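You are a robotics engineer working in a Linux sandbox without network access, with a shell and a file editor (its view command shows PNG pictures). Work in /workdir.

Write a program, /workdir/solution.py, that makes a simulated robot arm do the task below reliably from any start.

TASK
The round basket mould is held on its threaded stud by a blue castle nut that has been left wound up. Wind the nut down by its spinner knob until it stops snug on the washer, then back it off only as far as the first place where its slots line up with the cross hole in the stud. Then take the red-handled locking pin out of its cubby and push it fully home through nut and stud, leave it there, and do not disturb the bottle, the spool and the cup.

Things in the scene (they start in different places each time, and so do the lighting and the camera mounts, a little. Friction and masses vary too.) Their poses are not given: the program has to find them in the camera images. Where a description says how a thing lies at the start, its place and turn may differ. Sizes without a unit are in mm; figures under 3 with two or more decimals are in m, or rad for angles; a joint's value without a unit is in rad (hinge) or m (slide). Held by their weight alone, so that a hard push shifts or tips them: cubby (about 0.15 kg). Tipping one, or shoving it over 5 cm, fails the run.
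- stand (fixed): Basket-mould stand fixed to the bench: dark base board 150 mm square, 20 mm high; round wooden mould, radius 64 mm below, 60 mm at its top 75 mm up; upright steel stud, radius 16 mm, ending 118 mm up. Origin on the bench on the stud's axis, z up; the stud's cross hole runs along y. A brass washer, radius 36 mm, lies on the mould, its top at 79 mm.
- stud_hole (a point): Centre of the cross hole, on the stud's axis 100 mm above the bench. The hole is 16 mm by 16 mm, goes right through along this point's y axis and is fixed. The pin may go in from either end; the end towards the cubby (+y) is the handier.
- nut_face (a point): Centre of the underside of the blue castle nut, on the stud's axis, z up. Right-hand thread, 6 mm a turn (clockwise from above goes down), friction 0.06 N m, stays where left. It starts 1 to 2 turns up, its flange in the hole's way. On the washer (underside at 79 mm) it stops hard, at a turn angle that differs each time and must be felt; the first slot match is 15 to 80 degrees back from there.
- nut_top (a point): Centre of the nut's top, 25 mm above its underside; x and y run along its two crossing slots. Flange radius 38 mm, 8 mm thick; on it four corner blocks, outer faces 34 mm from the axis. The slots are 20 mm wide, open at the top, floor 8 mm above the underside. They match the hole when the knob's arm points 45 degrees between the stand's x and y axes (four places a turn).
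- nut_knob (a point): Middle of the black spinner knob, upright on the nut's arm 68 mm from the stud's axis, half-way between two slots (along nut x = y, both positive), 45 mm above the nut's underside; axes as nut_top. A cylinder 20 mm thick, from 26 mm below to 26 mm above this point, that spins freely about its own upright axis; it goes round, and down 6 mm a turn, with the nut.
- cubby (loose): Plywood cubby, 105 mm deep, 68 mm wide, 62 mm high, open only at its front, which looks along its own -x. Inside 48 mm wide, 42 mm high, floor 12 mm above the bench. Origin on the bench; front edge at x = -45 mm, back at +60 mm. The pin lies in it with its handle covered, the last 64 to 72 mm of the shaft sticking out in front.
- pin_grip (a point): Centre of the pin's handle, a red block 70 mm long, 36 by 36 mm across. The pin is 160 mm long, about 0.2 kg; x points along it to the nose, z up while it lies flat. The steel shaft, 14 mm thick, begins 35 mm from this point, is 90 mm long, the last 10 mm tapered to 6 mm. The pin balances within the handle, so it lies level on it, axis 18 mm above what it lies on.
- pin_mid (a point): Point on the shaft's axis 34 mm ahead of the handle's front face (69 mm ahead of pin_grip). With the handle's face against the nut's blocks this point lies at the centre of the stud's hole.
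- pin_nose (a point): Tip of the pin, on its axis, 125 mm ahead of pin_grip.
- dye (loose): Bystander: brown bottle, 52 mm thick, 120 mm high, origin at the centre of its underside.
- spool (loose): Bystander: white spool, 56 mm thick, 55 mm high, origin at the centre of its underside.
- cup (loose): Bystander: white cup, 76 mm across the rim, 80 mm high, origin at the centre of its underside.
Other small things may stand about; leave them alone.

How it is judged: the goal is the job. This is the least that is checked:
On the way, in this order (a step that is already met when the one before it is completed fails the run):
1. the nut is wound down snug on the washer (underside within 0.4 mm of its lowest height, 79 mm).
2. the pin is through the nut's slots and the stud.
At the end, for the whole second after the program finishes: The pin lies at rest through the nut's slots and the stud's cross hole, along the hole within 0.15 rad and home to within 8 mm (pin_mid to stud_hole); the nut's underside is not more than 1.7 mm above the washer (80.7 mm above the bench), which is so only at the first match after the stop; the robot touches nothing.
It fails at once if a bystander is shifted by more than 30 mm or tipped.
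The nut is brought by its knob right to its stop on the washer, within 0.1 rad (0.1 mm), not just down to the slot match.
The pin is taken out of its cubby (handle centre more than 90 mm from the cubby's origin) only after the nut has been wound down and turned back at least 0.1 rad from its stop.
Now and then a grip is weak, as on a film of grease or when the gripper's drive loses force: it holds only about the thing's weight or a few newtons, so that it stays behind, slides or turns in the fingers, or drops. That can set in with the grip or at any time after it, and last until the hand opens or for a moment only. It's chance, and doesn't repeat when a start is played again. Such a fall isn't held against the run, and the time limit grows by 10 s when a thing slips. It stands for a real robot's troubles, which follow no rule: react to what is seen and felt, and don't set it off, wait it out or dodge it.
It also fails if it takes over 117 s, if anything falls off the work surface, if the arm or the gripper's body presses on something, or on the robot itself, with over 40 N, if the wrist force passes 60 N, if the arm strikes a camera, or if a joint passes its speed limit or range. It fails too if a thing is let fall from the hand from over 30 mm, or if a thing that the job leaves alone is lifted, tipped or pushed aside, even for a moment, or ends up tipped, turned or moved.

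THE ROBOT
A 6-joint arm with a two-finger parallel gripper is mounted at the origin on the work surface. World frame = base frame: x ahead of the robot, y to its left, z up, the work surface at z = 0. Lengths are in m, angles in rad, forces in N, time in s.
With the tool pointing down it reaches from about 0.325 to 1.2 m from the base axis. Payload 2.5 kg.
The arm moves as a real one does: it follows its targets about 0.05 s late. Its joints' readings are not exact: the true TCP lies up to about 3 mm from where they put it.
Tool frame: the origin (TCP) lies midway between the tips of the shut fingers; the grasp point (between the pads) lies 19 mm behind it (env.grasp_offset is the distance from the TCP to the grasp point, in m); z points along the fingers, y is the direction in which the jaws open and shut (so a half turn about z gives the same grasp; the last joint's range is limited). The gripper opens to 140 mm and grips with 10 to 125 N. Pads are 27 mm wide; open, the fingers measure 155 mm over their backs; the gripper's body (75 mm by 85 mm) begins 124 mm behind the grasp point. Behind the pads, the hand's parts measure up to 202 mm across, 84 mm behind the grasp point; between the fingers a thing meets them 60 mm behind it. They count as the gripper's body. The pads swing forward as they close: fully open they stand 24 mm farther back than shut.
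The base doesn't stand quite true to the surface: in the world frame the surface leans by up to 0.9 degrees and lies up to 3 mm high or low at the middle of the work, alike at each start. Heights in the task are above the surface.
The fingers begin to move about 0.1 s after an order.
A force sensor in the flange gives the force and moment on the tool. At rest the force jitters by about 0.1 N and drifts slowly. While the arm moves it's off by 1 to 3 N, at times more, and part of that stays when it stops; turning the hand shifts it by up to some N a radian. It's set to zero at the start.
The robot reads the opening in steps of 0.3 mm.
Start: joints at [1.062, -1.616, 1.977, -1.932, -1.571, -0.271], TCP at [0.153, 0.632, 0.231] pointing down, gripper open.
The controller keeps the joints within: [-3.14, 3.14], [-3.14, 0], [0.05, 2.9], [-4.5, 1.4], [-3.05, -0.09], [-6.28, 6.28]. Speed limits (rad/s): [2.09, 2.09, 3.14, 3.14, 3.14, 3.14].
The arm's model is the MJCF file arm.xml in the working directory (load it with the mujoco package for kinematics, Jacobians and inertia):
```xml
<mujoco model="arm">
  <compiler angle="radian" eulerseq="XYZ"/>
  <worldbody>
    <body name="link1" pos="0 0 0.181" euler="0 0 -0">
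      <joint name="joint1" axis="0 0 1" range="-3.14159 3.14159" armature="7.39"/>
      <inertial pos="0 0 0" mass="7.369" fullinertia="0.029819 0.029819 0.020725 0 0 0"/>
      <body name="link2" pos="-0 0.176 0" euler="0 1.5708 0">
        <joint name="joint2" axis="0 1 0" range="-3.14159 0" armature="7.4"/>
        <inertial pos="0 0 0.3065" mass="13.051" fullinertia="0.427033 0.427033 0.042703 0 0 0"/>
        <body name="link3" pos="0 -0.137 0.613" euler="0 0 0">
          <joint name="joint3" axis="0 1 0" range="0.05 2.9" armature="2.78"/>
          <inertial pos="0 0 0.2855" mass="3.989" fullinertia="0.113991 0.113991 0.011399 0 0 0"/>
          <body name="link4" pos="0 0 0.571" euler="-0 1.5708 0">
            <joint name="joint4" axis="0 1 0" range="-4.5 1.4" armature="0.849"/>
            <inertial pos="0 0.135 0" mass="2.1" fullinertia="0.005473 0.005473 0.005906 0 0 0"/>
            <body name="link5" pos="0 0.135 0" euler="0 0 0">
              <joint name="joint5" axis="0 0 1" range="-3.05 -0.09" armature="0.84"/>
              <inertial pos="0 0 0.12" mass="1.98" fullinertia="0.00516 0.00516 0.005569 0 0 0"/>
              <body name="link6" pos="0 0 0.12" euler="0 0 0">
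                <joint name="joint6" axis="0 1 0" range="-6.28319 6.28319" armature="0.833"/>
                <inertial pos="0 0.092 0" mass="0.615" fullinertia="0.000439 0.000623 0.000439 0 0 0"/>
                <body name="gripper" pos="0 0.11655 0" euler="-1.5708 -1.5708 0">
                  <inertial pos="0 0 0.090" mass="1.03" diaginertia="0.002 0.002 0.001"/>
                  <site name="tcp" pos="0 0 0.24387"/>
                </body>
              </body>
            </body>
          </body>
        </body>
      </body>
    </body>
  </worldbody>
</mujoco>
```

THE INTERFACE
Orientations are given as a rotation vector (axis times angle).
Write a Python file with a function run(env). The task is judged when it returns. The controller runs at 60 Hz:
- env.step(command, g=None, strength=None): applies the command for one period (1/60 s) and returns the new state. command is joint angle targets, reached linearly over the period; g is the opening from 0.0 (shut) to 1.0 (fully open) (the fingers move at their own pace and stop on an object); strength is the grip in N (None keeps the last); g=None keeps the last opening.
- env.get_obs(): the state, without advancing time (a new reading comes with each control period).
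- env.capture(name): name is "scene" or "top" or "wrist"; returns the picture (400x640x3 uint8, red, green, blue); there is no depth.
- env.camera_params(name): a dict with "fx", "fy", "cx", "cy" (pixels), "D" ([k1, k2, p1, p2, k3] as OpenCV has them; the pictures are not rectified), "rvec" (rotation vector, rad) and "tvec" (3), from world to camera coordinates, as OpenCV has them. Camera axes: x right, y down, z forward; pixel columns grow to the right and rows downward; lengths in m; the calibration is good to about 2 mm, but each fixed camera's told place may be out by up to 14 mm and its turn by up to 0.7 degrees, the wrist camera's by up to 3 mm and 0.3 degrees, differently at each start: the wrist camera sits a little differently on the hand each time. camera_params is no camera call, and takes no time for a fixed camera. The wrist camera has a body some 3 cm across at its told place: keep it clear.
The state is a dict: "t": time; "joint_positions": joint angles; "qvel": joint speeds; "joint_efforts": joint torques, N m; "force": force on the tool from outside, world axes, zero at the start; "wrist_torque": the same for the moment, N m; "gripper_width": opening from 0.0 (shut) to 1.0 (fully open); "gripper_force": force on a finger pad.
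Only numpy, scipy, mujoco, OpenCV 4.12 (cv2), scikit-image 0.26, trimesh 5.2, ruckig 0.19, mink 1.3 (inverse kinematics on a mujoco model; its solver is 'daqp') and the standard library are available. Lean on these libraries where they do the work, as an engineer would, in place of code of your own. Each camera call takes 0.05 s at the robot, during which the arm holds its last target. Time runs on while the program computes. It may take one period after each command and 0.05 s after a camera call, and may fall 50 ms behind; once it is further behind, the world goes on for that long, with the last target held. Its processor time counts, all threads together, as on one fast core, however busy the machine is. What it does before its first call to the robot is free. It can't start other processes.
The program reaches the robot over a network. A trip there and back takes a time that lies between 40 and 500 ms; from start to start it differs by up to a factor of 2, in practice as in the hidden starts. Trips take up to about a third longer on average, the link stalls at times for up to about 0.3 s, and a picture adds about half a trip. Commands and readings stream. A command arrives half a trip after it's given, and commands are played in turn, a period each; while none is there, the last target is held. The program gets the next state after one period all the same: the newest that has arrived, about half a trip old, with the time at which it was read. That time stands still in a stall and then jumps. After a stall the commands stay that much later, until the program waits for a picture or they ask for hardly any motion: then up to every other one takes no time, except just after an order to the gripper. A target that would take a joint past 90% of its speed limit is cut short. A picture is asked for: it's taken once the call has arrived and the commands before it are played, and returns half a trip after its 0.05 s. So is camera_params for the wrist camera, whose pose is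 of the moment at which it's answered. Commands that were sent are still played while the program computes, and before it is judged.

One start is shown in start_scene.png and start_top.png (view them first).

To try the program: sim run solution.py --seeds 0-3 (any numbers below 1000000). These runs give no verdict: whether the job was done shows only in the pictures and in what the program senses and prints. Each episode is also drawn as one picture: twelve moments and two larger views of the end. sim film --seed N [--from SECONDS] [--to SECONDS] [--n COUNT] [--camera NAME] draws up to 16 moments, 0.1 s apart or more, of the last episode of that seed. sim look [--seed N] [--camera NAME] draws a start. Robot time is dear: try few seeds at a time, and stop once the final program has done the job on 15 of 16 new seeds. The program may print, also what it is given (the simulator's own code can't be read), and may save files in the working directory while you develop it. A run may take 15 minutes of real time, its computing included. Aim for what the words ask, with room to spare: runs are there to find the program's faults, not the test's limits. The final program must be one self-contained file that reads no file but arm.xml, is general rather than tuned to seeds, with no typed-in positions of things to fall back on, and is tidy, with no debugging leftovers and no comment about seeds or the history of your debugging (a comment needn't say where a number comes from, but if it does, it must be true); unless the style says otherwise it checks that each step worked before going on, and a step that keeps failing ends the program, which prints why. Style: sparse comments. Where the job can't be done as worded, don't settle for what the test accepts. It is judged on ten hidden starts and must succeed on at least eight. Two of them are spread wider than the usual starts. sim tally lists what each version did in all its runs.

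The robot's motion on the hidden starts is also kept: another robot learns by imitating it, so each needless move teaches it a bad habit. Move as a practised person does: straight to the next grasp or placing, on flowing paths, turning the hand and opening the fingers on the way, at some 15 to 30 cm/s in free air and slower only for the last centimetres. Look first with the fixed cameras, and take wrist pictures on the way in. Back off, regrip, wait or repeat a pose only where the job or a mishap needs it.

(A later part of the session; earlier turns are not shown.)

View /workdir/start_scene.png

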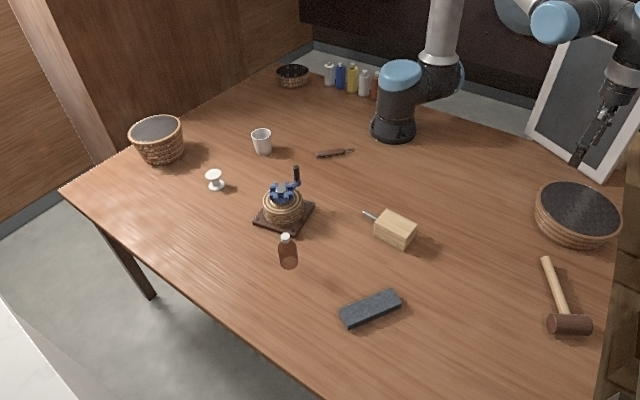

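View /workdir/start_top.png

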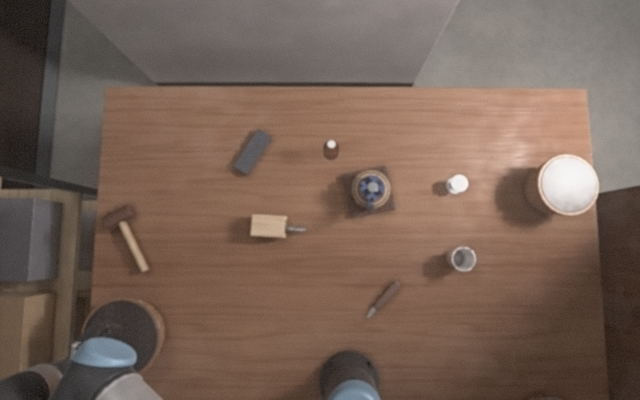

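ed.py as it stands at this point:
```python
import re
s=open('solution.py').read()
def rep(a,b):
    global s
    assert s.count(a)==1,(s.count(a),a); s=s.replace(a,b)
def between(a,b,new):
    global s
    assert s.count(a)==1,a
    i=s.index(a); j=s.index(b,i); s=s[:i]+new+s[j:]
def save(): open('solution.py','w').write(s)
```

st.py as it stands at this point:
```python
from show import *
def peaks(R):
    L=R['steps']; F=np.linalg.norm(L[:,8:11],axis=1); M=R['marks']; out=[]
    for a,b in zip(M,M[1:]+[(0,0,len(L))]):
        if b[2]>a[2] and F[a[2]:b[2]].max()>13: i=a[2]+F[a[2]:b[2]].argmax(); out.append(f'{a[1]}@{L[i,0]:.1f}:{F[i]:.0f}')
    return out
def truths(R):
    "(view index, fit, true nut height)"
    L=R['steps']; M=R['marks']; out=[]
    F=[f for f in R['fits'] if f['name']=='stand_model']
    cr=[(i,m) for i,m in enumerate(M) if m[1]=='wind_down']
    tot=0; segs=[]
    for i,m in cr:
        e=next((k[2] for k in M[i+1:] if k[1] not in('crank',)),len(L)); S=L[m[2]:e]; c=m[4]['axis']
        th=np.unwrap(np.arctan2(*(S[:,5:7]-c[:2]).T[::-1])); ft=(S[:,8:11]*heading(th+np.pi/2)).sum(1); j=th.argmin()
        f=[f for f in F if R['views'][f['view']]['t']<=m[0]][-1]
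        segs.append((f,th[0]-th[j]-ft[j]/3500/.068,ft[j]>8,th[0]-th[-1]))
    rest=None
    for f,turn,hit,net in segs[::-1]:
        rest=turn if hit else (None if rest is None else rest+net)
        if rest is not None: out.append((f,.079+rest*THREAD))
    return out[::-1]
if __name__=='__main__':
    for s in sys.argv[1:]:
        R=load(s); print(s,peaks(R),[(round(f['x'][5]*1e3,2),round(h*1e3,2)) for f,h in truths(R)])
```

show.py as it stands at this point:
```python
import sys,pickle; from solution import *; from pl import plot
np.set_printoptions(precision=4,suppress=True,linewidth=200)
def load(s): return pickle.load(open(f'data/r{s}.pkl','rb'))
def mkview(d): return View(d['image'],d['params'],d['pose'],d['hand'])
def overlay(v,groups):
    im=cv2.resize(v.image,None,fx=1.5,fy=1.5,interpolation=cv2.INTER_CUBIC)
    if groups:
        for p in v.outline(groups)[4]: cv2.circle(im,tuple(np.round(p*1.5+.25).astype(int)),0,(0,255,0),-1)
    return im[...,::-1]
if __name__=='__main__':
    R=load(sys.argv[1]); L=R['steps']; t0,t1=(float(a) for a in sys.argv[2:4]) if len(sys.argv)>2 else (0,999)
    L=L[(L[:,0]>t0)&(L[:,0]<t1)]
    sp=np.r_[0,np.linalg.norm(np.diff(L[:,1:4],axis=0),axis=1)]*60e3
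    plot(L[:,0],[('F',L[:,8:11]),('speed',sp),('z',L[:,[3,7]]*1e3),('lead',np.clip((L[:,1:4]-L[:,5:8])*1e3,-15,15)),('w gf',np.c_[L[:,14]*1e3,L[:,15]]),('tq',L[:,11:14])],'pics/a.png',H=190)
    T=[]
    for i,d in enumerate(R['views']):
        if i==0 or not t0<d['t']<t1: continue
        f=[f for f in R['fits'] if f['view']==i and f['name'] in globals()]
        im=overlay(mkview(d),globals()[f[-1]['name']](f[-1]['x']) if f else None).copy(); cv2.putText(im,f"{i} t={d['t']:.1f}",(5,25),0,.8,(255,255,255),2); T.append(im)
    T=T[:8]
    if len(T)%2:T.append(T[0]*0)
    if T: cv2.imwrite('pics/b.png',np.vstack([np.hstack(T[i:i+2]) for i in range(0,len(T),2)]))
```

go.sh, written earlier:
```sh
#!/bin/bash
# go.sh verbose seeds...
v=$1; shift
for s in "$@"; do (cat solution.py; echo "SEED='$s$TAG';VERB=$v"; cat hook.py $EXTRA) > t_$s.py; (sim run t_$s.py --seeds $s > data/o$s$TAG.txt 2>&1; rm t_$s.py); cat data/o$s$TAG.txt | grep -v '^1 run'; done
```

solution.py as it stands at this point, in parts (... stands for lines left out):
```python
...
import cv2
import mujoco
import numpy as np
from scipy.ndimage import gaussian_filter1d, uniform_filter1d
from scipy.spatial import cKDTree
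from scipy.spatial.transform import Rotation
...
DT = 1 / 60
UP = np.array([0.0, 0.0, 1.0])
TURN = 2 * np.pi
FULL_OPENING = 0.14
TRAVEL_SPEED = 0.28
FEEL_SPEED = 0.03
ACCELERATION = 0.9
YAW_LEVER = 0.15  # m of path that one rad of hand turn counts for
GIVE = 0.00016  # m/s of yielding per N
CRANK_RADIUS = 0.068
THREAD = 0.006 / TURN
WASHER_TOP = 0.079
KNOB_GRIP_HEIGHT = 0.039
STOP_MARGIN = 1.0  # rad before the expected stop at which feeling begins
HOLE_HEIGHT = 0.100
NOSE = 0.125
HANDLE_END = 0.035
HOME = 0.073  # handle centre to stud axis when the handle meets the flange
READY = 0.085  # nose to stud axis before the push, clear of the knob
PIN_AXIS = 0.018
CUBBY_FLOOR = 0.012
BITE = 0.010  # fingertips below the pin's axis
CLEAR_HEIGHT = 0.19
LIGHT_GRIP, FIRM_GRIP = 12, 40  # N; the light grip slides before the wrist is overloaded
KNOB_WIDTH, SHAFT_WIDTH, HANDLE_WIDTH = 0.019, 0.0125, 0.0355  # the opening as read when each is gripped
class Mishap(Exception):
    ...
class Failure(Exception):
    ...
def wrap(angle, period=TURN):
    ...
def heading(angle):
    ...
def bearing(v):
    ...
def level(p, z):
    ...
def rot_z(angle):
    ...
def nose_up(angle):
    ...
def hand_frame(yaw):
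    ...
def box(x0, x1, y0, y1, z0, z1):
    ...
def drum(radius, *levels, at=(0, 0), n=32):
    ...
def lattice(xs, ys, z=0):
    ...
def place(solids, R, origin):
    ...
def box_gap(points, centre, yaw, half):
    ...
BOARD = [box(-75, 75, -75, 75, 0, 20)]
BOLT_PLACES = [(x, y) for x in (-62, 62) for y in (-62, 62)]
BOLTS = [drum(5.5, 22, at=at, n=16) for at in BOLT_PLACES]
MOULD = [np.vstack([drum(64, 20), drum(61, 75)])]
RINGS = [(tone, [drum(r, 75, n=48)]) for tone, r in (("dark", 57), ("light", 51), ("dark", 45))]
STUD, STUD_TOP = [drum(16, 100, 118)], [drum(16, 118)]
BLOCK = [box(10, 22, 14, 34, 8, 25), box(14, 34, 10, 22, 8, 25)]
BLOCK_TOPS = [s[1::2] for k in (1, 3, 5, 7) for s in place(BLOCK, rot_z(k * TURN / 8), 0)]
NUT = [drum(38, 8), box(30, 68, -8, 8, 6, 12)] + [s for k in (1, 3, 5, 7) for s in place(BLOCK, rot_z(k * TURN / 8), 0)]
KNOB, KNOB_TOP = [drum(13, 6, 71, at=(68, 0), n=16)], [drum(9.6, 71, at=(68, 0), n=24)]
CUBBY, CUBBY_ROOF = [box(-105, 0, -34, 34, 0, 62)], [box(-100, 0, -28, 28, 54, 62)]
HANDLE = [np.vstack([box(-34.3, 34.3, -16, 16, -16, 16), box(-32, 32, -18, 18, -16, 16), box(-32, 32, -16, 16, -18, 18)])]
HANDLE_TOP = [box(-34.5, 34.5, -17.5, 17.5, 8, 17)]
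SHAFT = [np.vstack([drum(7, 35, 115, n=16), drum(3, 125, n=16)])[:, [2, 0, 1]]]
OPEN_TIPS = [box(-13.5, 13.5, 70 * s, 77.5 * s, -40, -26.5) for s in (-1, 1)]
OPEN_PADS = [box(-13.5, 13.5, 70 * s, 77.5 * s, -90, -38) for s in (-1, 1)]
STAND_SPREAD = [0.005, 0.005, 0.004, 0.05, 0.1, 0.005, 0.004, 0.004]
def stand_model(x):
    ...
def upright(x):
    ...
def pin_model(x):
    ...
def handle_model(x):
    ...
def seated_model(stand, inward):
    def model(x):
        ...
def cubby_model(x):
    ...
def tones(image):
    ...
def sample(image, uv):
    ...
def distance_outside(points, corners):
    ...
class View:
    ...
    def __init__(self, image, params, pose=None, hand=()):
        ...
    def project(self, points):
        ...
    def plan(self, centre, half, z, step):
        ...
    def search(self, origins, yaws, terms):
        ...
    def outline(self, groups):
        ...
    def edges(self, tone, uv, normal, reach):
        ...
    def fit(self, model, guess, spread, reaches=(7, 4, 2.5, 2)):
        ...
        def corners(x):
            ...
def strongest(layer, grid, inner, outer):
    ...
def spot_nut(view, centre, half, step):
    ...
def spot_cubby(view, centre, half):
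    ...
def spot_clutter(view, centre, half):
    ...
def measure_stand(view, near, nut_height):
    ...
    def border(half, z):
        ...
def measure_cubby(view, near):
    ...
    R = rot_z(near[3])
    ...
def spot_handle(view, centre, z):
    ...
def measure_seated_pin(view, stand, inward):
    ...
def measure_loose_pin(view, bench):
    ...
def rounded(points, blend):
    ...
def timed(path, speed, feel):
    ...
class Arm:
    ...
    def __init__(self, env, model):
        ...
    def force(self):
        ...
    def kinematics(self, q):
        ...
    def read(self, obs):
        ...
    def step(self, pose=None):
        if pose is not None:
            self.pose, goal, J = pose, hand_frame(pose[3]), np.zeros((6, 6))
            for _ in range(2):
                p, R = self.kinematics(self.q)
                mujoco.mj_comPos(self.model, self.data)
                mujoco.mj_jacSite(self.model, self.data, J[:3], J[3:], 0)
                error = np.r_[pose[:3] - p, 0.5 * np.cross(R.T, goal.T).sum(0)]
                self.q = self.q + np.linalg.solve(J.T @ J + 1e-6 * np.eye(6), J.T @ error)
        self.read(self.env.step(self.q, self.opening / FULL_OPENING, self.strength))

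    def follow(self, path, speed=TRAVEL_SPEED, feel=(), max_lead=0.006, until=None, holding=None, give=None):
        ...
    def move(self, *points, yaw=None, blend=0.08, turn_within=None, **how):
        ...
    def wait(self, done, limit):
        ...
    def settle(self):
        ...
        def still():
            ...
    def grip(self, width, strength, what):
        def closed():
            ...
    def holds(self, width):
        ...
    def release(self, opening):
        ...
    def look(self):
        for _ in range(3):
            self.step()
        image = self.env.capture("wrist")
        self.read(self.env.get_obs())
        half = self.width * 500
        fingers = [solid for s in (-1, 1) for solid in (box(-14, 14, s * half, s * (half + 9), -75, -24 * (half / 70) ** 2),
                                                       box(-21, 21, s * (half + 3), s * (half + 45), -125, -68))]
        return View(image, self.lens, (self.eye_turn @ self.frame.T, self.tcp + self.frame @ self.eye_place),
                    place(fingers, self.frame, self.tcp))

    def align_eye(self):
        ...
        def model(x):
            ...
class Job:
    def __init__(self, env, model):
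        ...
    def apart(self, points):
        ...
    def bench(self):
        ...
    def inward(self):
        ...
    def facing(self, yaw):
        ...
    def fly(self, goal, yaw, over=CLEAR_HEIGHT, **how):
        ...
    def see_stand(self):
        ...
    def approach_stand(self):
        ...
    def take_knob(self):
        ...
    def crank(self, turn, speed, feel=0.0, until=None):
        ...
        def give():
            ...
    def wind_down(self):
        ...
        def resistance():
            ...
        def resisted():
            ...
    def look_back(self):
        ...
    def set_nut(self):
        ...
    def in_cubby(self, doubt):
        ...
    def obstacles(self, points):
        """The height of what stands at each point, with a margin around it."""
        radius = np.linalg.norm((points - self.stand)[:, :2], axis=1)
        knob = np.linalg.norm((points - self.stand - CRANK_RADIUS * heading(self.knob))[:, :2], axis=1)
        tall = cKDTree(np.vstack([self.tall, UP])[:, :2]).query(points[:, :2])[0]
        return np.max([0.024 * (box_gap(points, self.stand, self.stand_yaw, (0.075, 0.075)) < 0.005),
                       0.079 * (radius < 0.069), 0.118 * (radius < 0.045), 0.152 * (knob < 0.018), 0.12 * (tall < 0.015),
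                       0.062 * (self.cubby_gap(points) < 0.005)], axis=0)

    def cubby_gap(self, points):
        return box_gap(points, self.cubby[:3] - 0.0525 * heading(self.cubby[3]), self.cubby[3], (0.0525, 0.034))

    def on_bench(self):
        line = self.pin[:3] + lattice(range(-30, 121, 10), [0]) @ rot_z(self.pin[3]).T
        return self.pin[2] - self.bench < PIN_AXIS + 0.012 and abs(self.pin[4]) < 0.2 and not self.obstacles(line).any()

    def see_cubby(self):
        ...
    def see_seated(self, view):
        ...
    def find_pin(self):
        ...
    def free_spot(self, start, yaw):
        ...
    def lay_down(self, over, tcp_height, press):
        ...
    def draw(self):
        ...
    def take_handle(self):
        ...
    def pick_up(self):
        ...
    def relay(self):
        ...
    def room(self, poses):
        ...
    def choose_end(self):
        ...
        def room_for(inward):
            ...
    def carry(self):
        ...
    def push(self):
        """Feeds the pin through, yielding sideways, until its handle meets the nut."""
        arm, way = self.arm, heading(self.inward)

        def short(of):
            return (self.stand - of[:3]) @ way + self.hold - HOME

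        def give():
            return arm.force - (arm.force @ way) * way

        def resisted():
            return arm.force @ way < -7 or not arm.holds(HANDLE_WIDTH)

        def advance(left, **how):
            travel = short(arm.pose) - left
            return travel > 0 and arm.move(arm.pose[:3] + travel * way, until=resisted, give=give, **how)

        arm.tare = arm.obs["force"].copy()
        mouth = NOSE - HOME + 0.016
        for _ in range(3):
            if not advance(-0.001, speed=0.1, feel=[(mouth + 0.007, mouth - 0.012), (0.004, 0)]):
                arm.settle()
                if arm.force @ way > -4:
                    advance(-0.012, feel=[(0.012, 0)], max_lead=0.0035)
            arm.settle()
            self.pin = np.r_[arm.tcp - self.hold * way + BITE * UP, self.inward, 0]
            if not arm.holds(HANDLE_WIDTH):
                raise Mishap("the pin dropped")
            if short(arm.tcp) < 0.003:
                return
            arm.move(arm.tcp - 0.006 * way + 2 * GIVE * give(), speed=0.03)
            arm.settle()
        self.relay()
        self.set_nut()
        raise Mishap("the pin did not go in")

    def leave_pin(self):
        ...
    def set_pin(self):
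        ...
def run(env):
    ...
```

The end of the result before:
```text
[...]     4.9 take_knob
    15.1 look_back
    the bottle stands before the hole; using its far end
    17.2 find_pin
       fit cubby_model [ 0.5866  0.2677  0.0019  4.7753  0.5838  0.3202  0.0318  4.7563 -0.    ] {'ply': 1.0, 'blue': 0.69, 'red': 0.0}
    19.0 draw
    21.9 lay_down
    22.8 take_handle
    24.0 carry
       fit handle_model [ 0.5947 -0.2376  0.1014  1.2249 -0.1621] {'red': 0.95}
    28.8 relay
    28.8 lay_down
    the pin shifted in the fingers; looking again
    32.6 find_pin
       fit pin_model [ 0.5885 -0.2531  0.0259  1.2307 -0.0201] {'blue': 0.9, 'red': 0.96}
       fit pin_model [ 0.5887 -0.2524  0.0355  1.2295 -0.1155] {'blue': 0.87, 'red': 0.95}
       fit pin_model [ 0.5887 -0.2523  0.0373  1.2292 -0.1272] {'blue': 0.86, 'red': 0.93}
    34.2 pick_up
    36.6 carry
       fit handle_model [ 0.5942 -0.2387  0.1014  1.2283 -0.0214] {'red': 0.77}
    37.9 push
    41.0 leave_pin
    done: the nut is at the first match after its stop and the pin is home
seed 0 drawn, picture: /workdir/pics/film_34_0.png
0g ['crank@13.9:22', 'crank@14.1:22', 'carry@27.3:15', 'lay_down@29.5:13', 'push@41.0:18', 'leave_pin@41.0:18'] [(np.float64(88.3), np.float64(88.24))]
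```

```bash
cd /workdir; cat > e1.py <<'E'
from ed import *
between('        tall = cKDTree(np.vstack([self.tall, UP])','    def cubby_gap','''        board = box_gap(points, self.stand, self.stand_yaw, (0.075, 0.075))
        flat, tall = (cKDTree(np.vstack([things, UP])[:, :2]).query(points[:, :2])[0] for things in (self.flat, self.tall))
        return np.max([0.024 * (board < 0.005), 0.079 * (radius < 0.069), 0.118 * (radius < 0.045), 0.152 * (knob < 0.018),
                       0.062 * (self.cubby_gap(points) < 0.005), 0.03 * (flat < 0.008), 0.12 * (tall < 0.015)], axis=0)

''')
rep('self.pin[2] - self.bench < PIN_AXIS + 0.012 and abs(self.pin[4]) < 0.2 and not','self.pin[2] - self.bench < PIN_AXIS + 0.025 and not')
save()
E
python e1.py; (cat x3.py; echo 'AMOUNT=0.11
_f2=View.fit
def f2(self,m,*a):
    x,f=_f2(self,m,*a)
    if m is handle_model: x[4]=0
    return x,f
View.fit=f2') > x4.py; TAG=g EXTRA=x4.py ./go.sh 1 1 | grep -v 'see_\|wind\|fit model\|stand_model\|crank'; python st.py 1g; python show.py 1g 22 45
```

View /workdir/pics/a.png

```text
seed 1: ran (44.62 s, 0.49 s of it while the program computed)
  peaks (forces smoothed over 0.04 s; joint_speed as a share of its limit): {'wrist_N': 26.48, 'joint_speed': 0.38}
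  printed:
       fit <lambda> [0.5433 0.3541 4.8921] {'ply': 0.85}
    0.4 approach_stand
    4.2 take_knob
    12.7 look_back
    14.4 find_pin
       fit cubby_model [ 0.5513  0.3358  0.0033  4.874   0.5426  0.3948  0.0333  4.8621 -0.    ] {'ply': 0.95, 'blue': 0.97, 'red': 0.0}
    16.5 draw
    19.2 lay_down
    20.1 take_handle
    21.3 carry
       fit handle_model [ 0.3874  0.1284  0.1023 -1.2605 -0.1597] {'red': 0.92}
    23.4 push
    28.0 relay
    29.0 lay_down
    31.6 look_back
    the pin did not go in; looking again
    33.6 find_pin
       fit pin_model [ 0.3805  0.1504  0.0269  5.0195 -0.0883] {'blue': 0.77, 'red': 0.98}
       fit pin_model [ 0.3805  0.1503  0.028   5.0198 -0.0954] {'blue': 0.76, 'red': 1.0}
       fit pin_model [ 0.3806  0.15    0.0275  5.0199 -0.0755] {'blue': 0.77, 'red': 1.0}
    35.1 pick_up
    37.3 carry
       fit handle_model [ 0.3864  0.1323  0.1028 -1.2605  0.0209] {'red': 0.81}
    38.5 push
    41.7 leave_pin
    done: the nut is at the first match after its stop and the pin is home
seed 1 drawn, picture: /workdir/pics/film_35_1.png
1g ['crank@11.4:24', 'crank@11.6:24', 'push@27.3:27', 'lay_down@31.4:15'] [(np.float64(88.68), np.float64(88.24))]
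```

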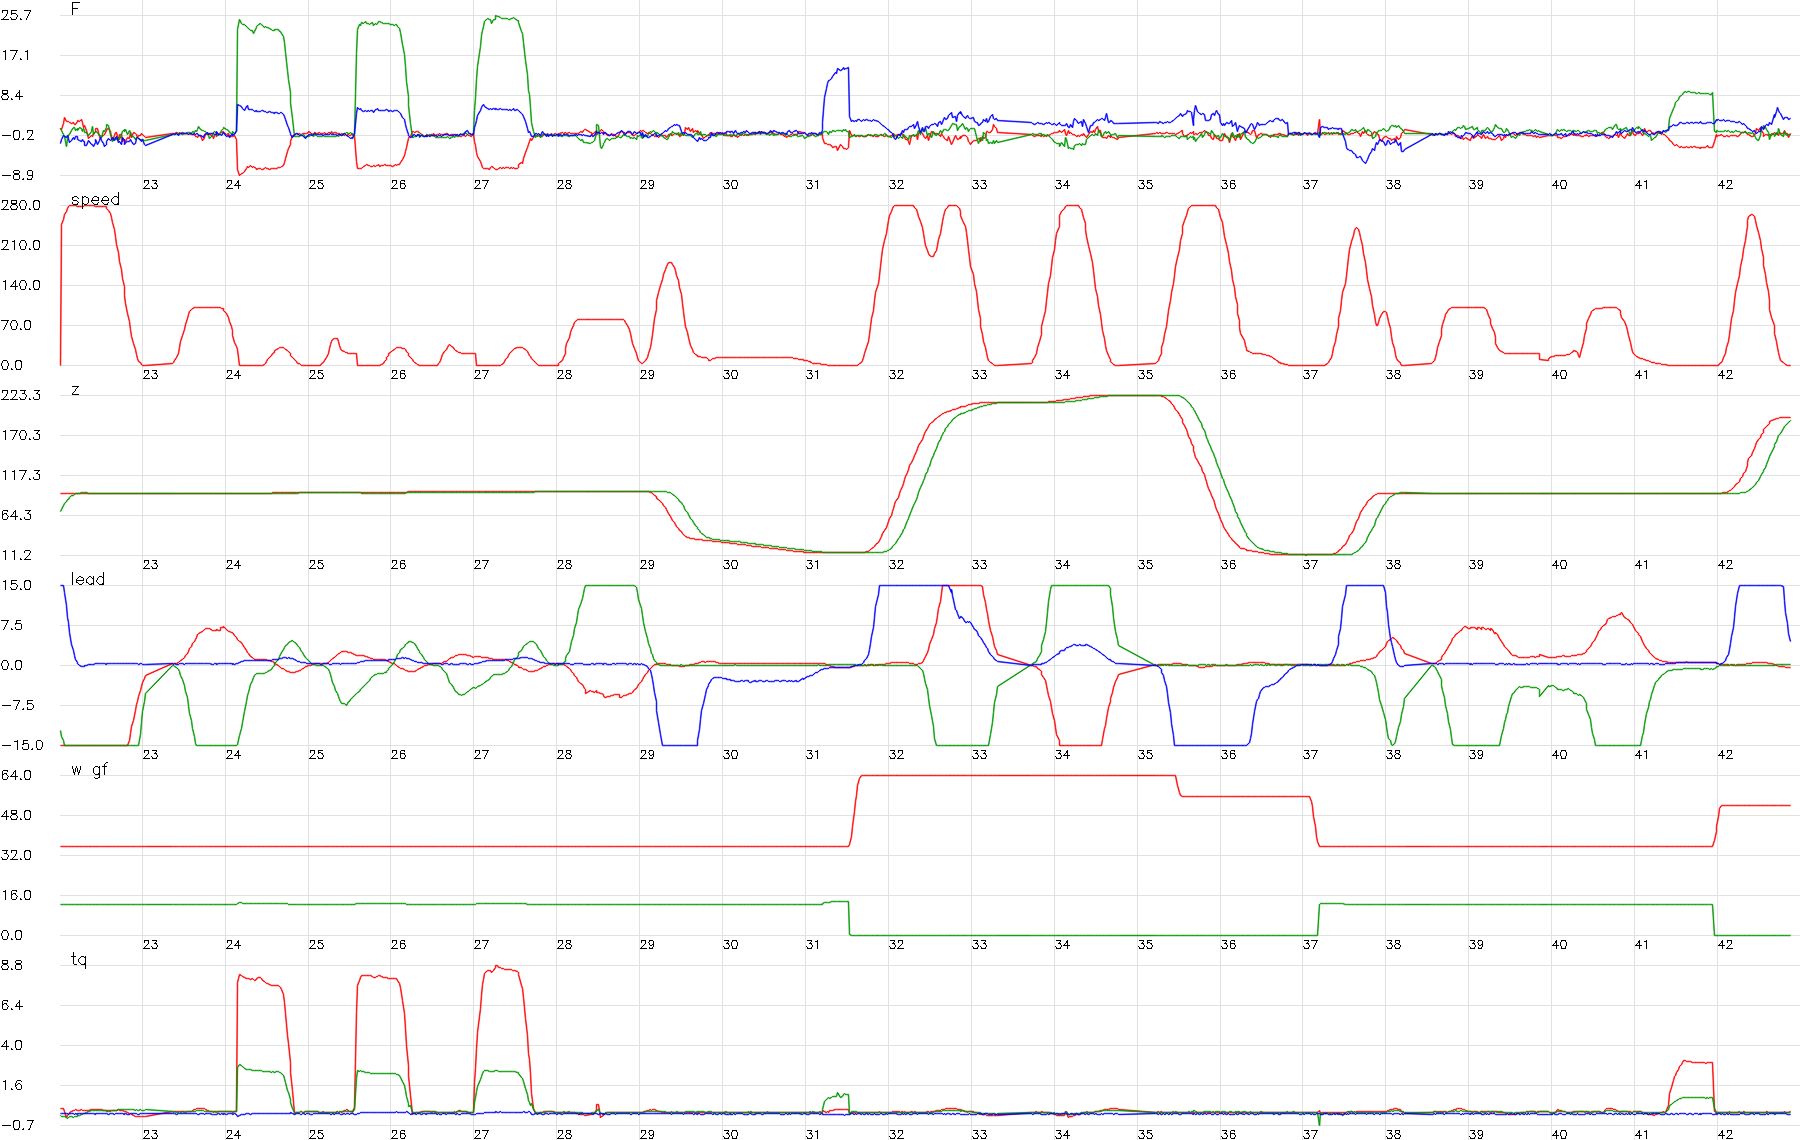

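```bash
cd /workdir; python - <<'E'
from ed import *
rep('''        for _ in range(3):
            if not advance''','''        for _ in range(2):
            if not advance''')
save()
E
sim run solution.py --seeds 5000-5007 | grep -v printed
```

```text
seed 5000: ran (30.67 s, 0.28 s of it while the program computed)
  peaks (forces smoothed over 0.04 s; joint_speed as a share of its limit): {'wrist_N': 24.77, 'joint_speed': 0.6}
    done: the nut is at the first match after its stop and the pin is home
seed 5001: ran (33.52 s, 0.29 s of it while the program computed)
  peaks (forces smoothed over 0.04 s; joint_speed as a share of its limit): {'wrist_N': 25.69, 'joint_speed': 0.52}
    done: the nut is at the first match after its stop and the pin is home
seed 5002: ran (35.83 s, 0.29 s of it while the program computed)
  peaks (forces smoothed over 0.04 s; joint_speed as a share of its limit): {'wrist_N': 22.48, 'joint_speed': 0.48}
    done: the nut is at the first match after its stop and the pin is home
seed 5003: ran (35.94 s, 0.28 s of it while the program computed)
  peaks (forces smoothed over 0.04 s; joint_speed as a share of its limit): {'wrist_N': 22.82, 'joint_speed': 0.44}
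    done: the nut is at the first match after its stop and the pin is home
seed 5004: ran (34.89 s, 0.29 s of it while the program computed)
  peaks (forces smoothed over 0.04 s; joint_speed as a share of its limit): {'wrist_N': 22.0, 'joint_speed': 0.39}
    done: the nut is at the first match after its stop and the pin is home
seed 5005: ran (35.99 s, 0.29 s of it while the program computed)
  peaks (forces smoothed over 0.04 s; joint_speed as a share of its limit): {'wrist_N': 21.08, 'joint_speed': 0.51}
    done: the nut is at the first match after its stop and the pin is home
seed 5006: ran (30.69 s, 0.29 s of it while the program computed)
  peaks (forces smoothed over 0.04 s; joint_speed as a share of its limit): {'wrist_N': 22.31, 'joint_speed': 0.48}
    done: the nut is at the first match after its stop and the pin is home
seed 5007: ran (36.53 s, 0.29 s of it while the program computed)
  peaks (forces smoothed over 0.04 s; joint_speed as a share of its limit): {'wrist_N': 23.98, 'joint_speed': 0.36}
    done: the nut is at the first match after its stop and the pin is home
seed 5000 drawn, picture: /workdir/pics/film_43_5000.png
seed 5001 drawn, picture: /workdir/pics/film_43_5001.png
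seed 5002 drawn, picture: /workdir/pics/film_43_5002.png
seed 5003 drawn, picture: /workdir/pics/film_43_5003.png
seed 5004 drawn, picture: /workdir/pics/film_43_5004.png
seed 5005 drawn, picture: /workdir/pics/film_43_5005.png
seed 5006 drawn, picture: /workdir/pics/film_43_5006.png
seed 5007 drawn, picture: /workdir/pics/film_43_5007.png
8 run
```

```bash
cd /workdir; sim run solution.py --seeds 5008-5015 | grep -v 'printed\|drawn'; python - <<'E'
import cv2,glob,numpy as np
F=sorted(glob.glob('pics/film_*_50??.png'),key=lambda f:f[-8:]); I=[cv2.imread(f) for f in F]
cv2.imwrite('pics/a.png',np.vstack([np.hstack([i[690:1000,150:450] for i in I[k:k+4]]) for k in range(0,16,4)]))
T=[np.hstack([cv2.resize(i[y+60:y+190,x+50:x+250],None,fx=1.25,fy=1.25,interpolation=cv2.INTER_CUBIC) for x,y in((0,0),(900,450))]) for i in I]
cv2.imwrite('pics/b.png',np.vstack([np.hstack(T[k:k+4]) for k in range(0,16,4)]))
E
```

View /workdir/pics/a.png

View /workdir/pics/b.png

```text
seed 5008: ran (34.89 s, 0.28 s of it while the program computed)
  peaks (forces smoothed over 0.04 s; joint_speed as a share of its limit): {'wrist_N': 22.01, 'joint_speed': 0.37}
    done: the nut is at the first match after its stop and the pin is home
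seed 5009: ran (37.23 s, 0.28 s of it while the program computed)
  peaks (forces smoothed over 0.04 s; joint_speed as a share of its limit): {'wrist_N': 22.53, 'joint_speed': 0.49}
    done: the nut is at the first match after its stop and the pin is home
seed 5010: ran (34.37 s, 0.28 s of it while the program computed)
  peaks (forces smoothed over 0.04 s; joint_speed as a share of its limit): {'wrist_N': 19.84, 'joint_speed': 0.52}
    done: the nut is at the first match after its stop and the pin is home
seed 5011: ran (48.06 s, 0.48 s of it while the program computed)
  peaks (forces smoothed over 0.04 s; joint_speed as a share of its limit): {'wrist_N': 32.77, 'joint_speed': 0.55}
    the pin did not go in; looking again
    done: the nut is at the first match after its stop and the pin is home
seed 5012: ran (37.36 s, 0.28 s of it while the program computed)
  peaks (forces smoothed over 0.04 s; joint_speed as a share of its limit): {'wrist_N': 19.45, 'joint_speed': 0.47}
    done: the nut is at the first match after its stop and the pin is home
seed 5013: ran (33.22 s, 0.3 s of it while the program computed)
  peaks (forces smoothed over 0.04 s; joint_speed as a share of its limit): {'wrist_N': 21.08, 'joint_speed': 0.49}
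    done: the nut is at the first match after its stop and the pin is home
seed 5014: ran (35.53 s, 0.29 s of it while the program computed)
  peaks (forces smoothed over 0.04 s; joint_speed as a share of its limit): {'wrist_N': 21.47, 'joint_speed': 0.38}
    done: the nut is at the first match after its stop and the pin is home
seed 5015: ran (36.35 s, 0.28 s of it while the program computed)
  peaks (forces smoothed over 0.04 s; joint_speed as a share of its limit): {'wrist_N': 22.54, 'joint_speed': 0.39}
    done: the nut is at the first match after its stop and the pin is home
8 run
```

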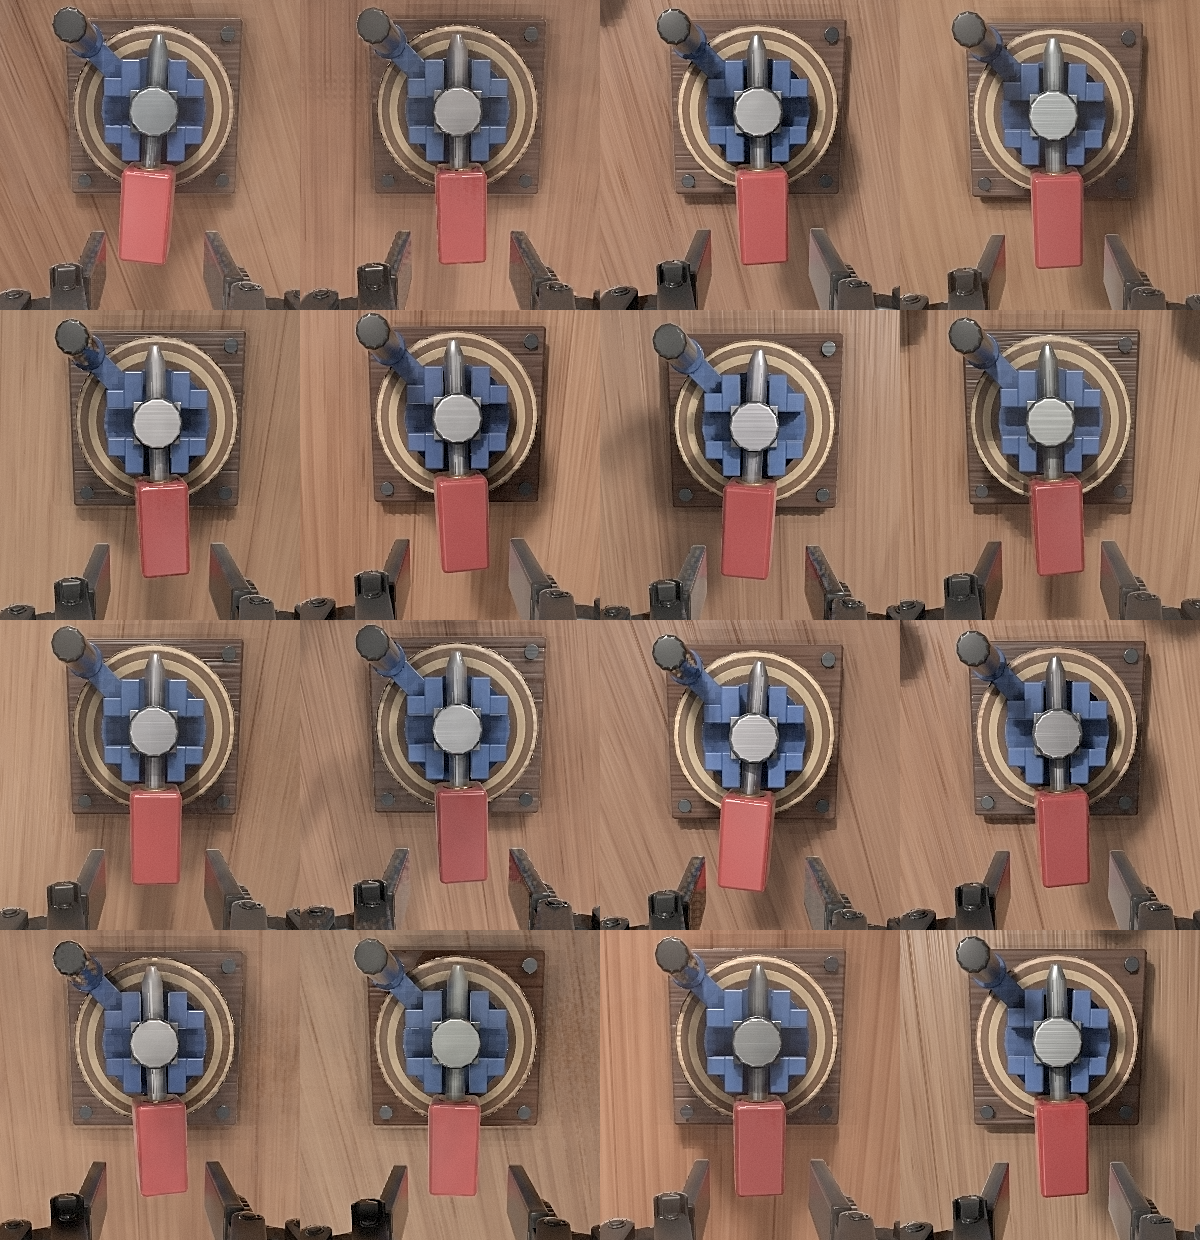

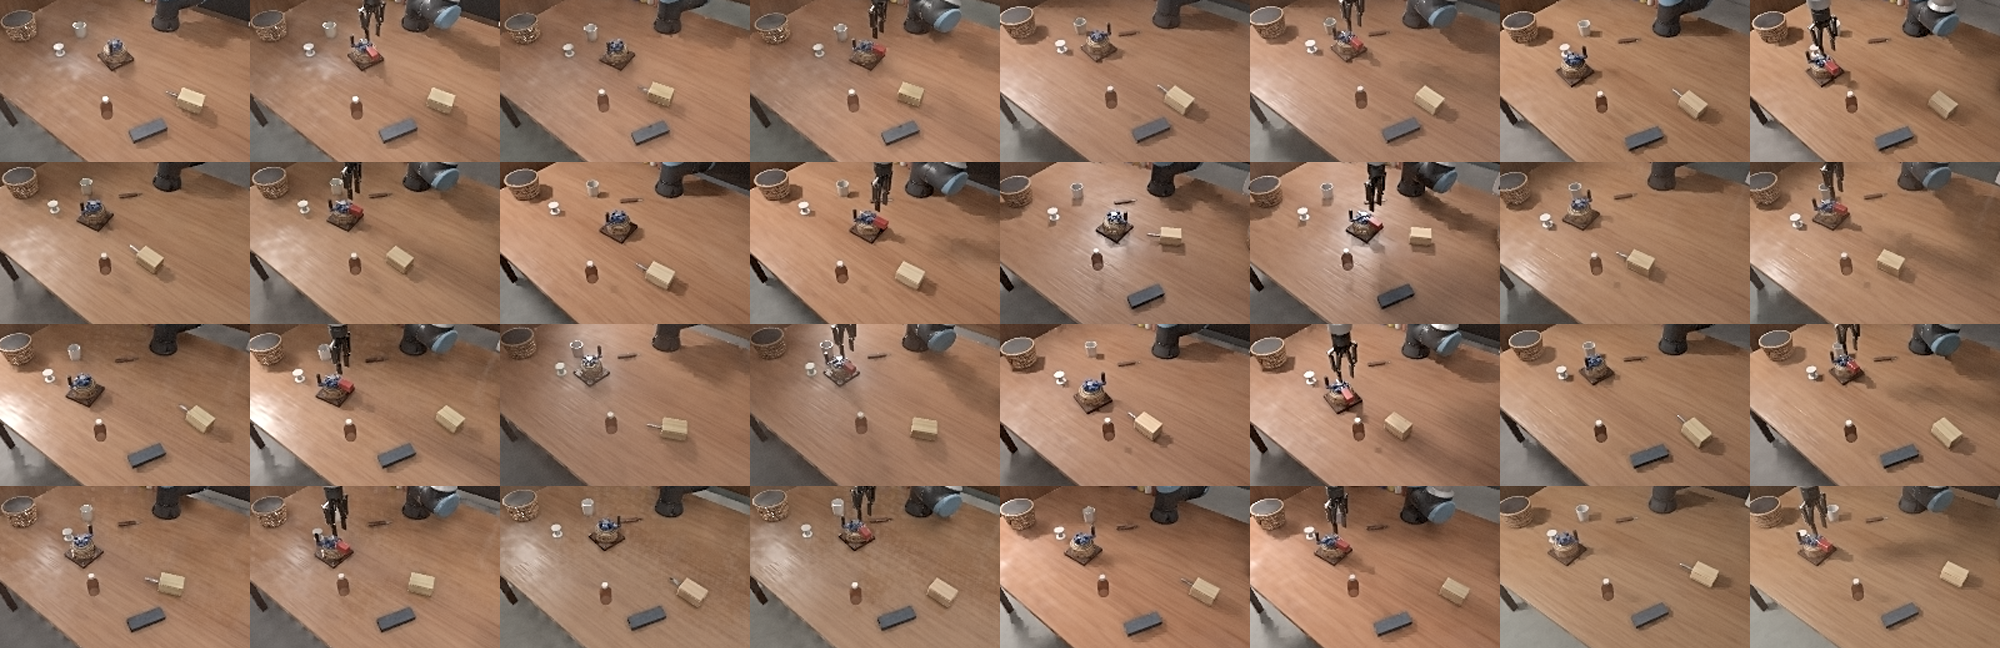

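```bash
cd /workdir; sim film --seed 5011 --from 24 --to 35 --n 16 --camera wrist; sim tally | tail -4; grep -n -i 'seed\|debug' solution.py; python -m pyflakes solution.py 2>/dev/null; rm -f t.py x?.py e1.py a.py b.py; wc -l solution.py
```

```text
picture: /workdir/pics/part_0_5011.png
version 25, t_6.py: 1 runs, on seeds 6; peak wrist force 21 N, highest fall 3 mm, largest shift of a thing to be left alone 0 mm
version 26, t_0.py: 1 runs, on seeds 0; peak wrist force 22 N, highest fall 3 mm, largest shift of a thing to be left alone 0 mm
version 27, t_1.py: 1 runs, on seeds 1; peak wrist force 26 N, highest fall 2 mm, largest shift of a thing to be left alone 0 mm
version 28, solution.py as it stands: 16 runs, on seeds 5000-5015; peak wrist force 33 N, highest fall 2 mm, largest shift of a thing to be left alone 0 mm
1003 solution.py
```

View /workdir/pics/part_0_5011.png

```bash
cd /workdir; sim tally | cut -c1-220
```

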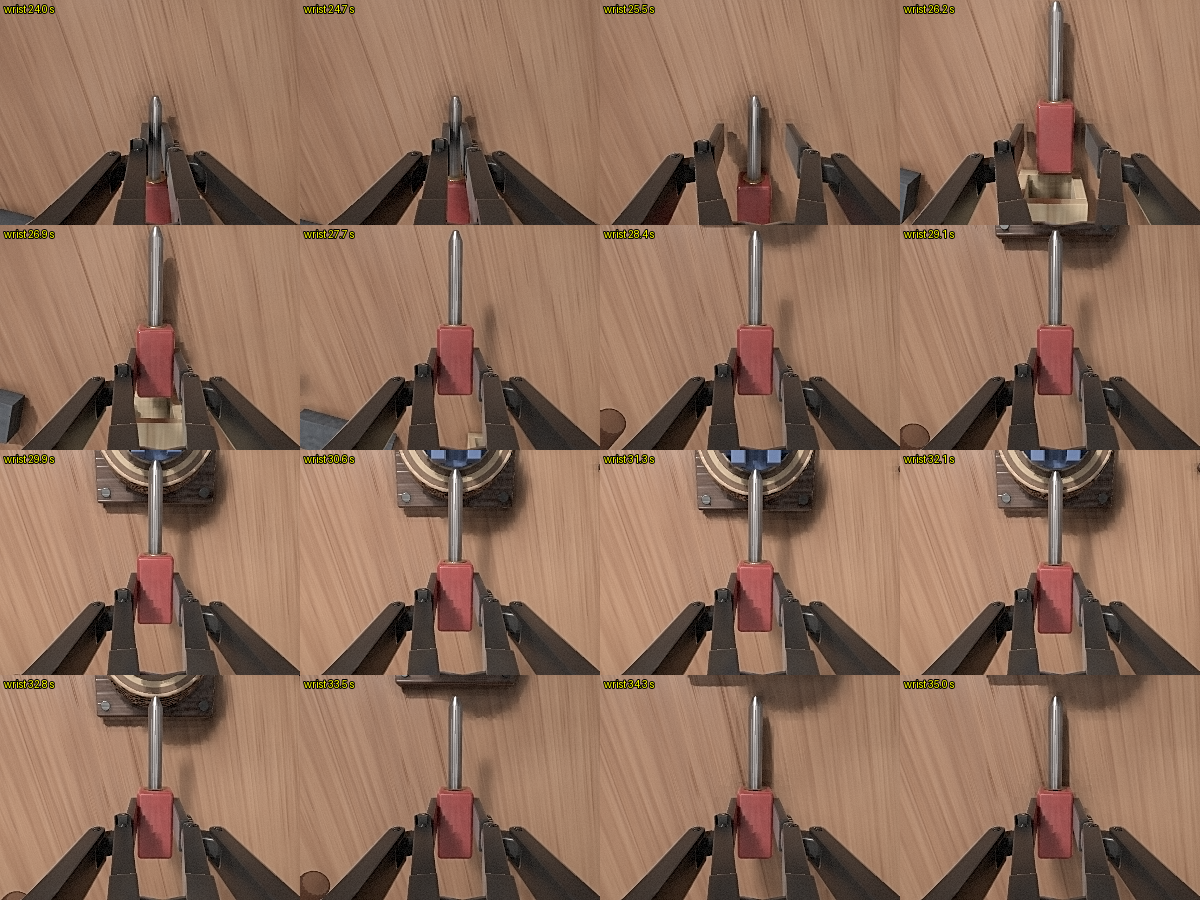

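```text
versions 1-16: 24 runs
version 17, t_137.py: 1 runs, on seeds 137; peak wrist force 34 N, highest fall 2 mm, largest shift of a thing to be left alone 0 mm
version 18, t_3.py: 1 runs, on seeds 3; peak wrist force 22 N, highest fall 0 mm, largest shift of a thing to be left alone 0 mm
version 19, t_0.py: 1 runs, on seeds 0; peak wrist force 22 N, highest fall 1 mm, largest shift of a thing to be left alone 0 mm
version 20, t_3.py: 1 runs, on seeds 3; peak wrist force 21 N, highest fall 4 mm, largest shift of a thing to be left alone 0 mm
version 21, t_7.py: 1 runs, on seeds 7; peak wrist force 23 N, highest fall 1 mm, largest shift of a thing to be left alone 0 mm
version 22, t_7.py: 1 runs, on seeds 7; peak wrist force 26 N, highest fall 4 mm, largest shift of a thing to be left alone 0 mm
version 23, t_2.py: 1 runs, on seeds 2; peak wrist force 26 N, highest fall 1 mm, largest shift of a thing to be left alone 0 mm
version 24, t_4.py: 1 runs, on seeds 4; peak wrist force 21 N, highest fall 40 mm, largest shift of a thing to be left alone 0 mm
version 25, t_6.py: 1 runs, on seeds 6; peak wrist force 21 N, highest fall 3 mm, largest shift of a thing to be left alone 0 mm
version 26, t_0.py: 1 runs, on seeds 0; peak wrist force 22 N, highest fall 3 mm, largest shift of a thing to be left alone 0 mm
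version 27, t_1.py: 1 runs, on seeds 1; peak wrist force 26 N, highest fall 2 mm, largest shift of a thing to be left alone 0 mm
version 28, solution.py as it stands: 16 runs, on seeds 5000-5015; peak wrist force 33 N, highest fall 2 mm, largest shift of a thing to be left alone 0 mm
```

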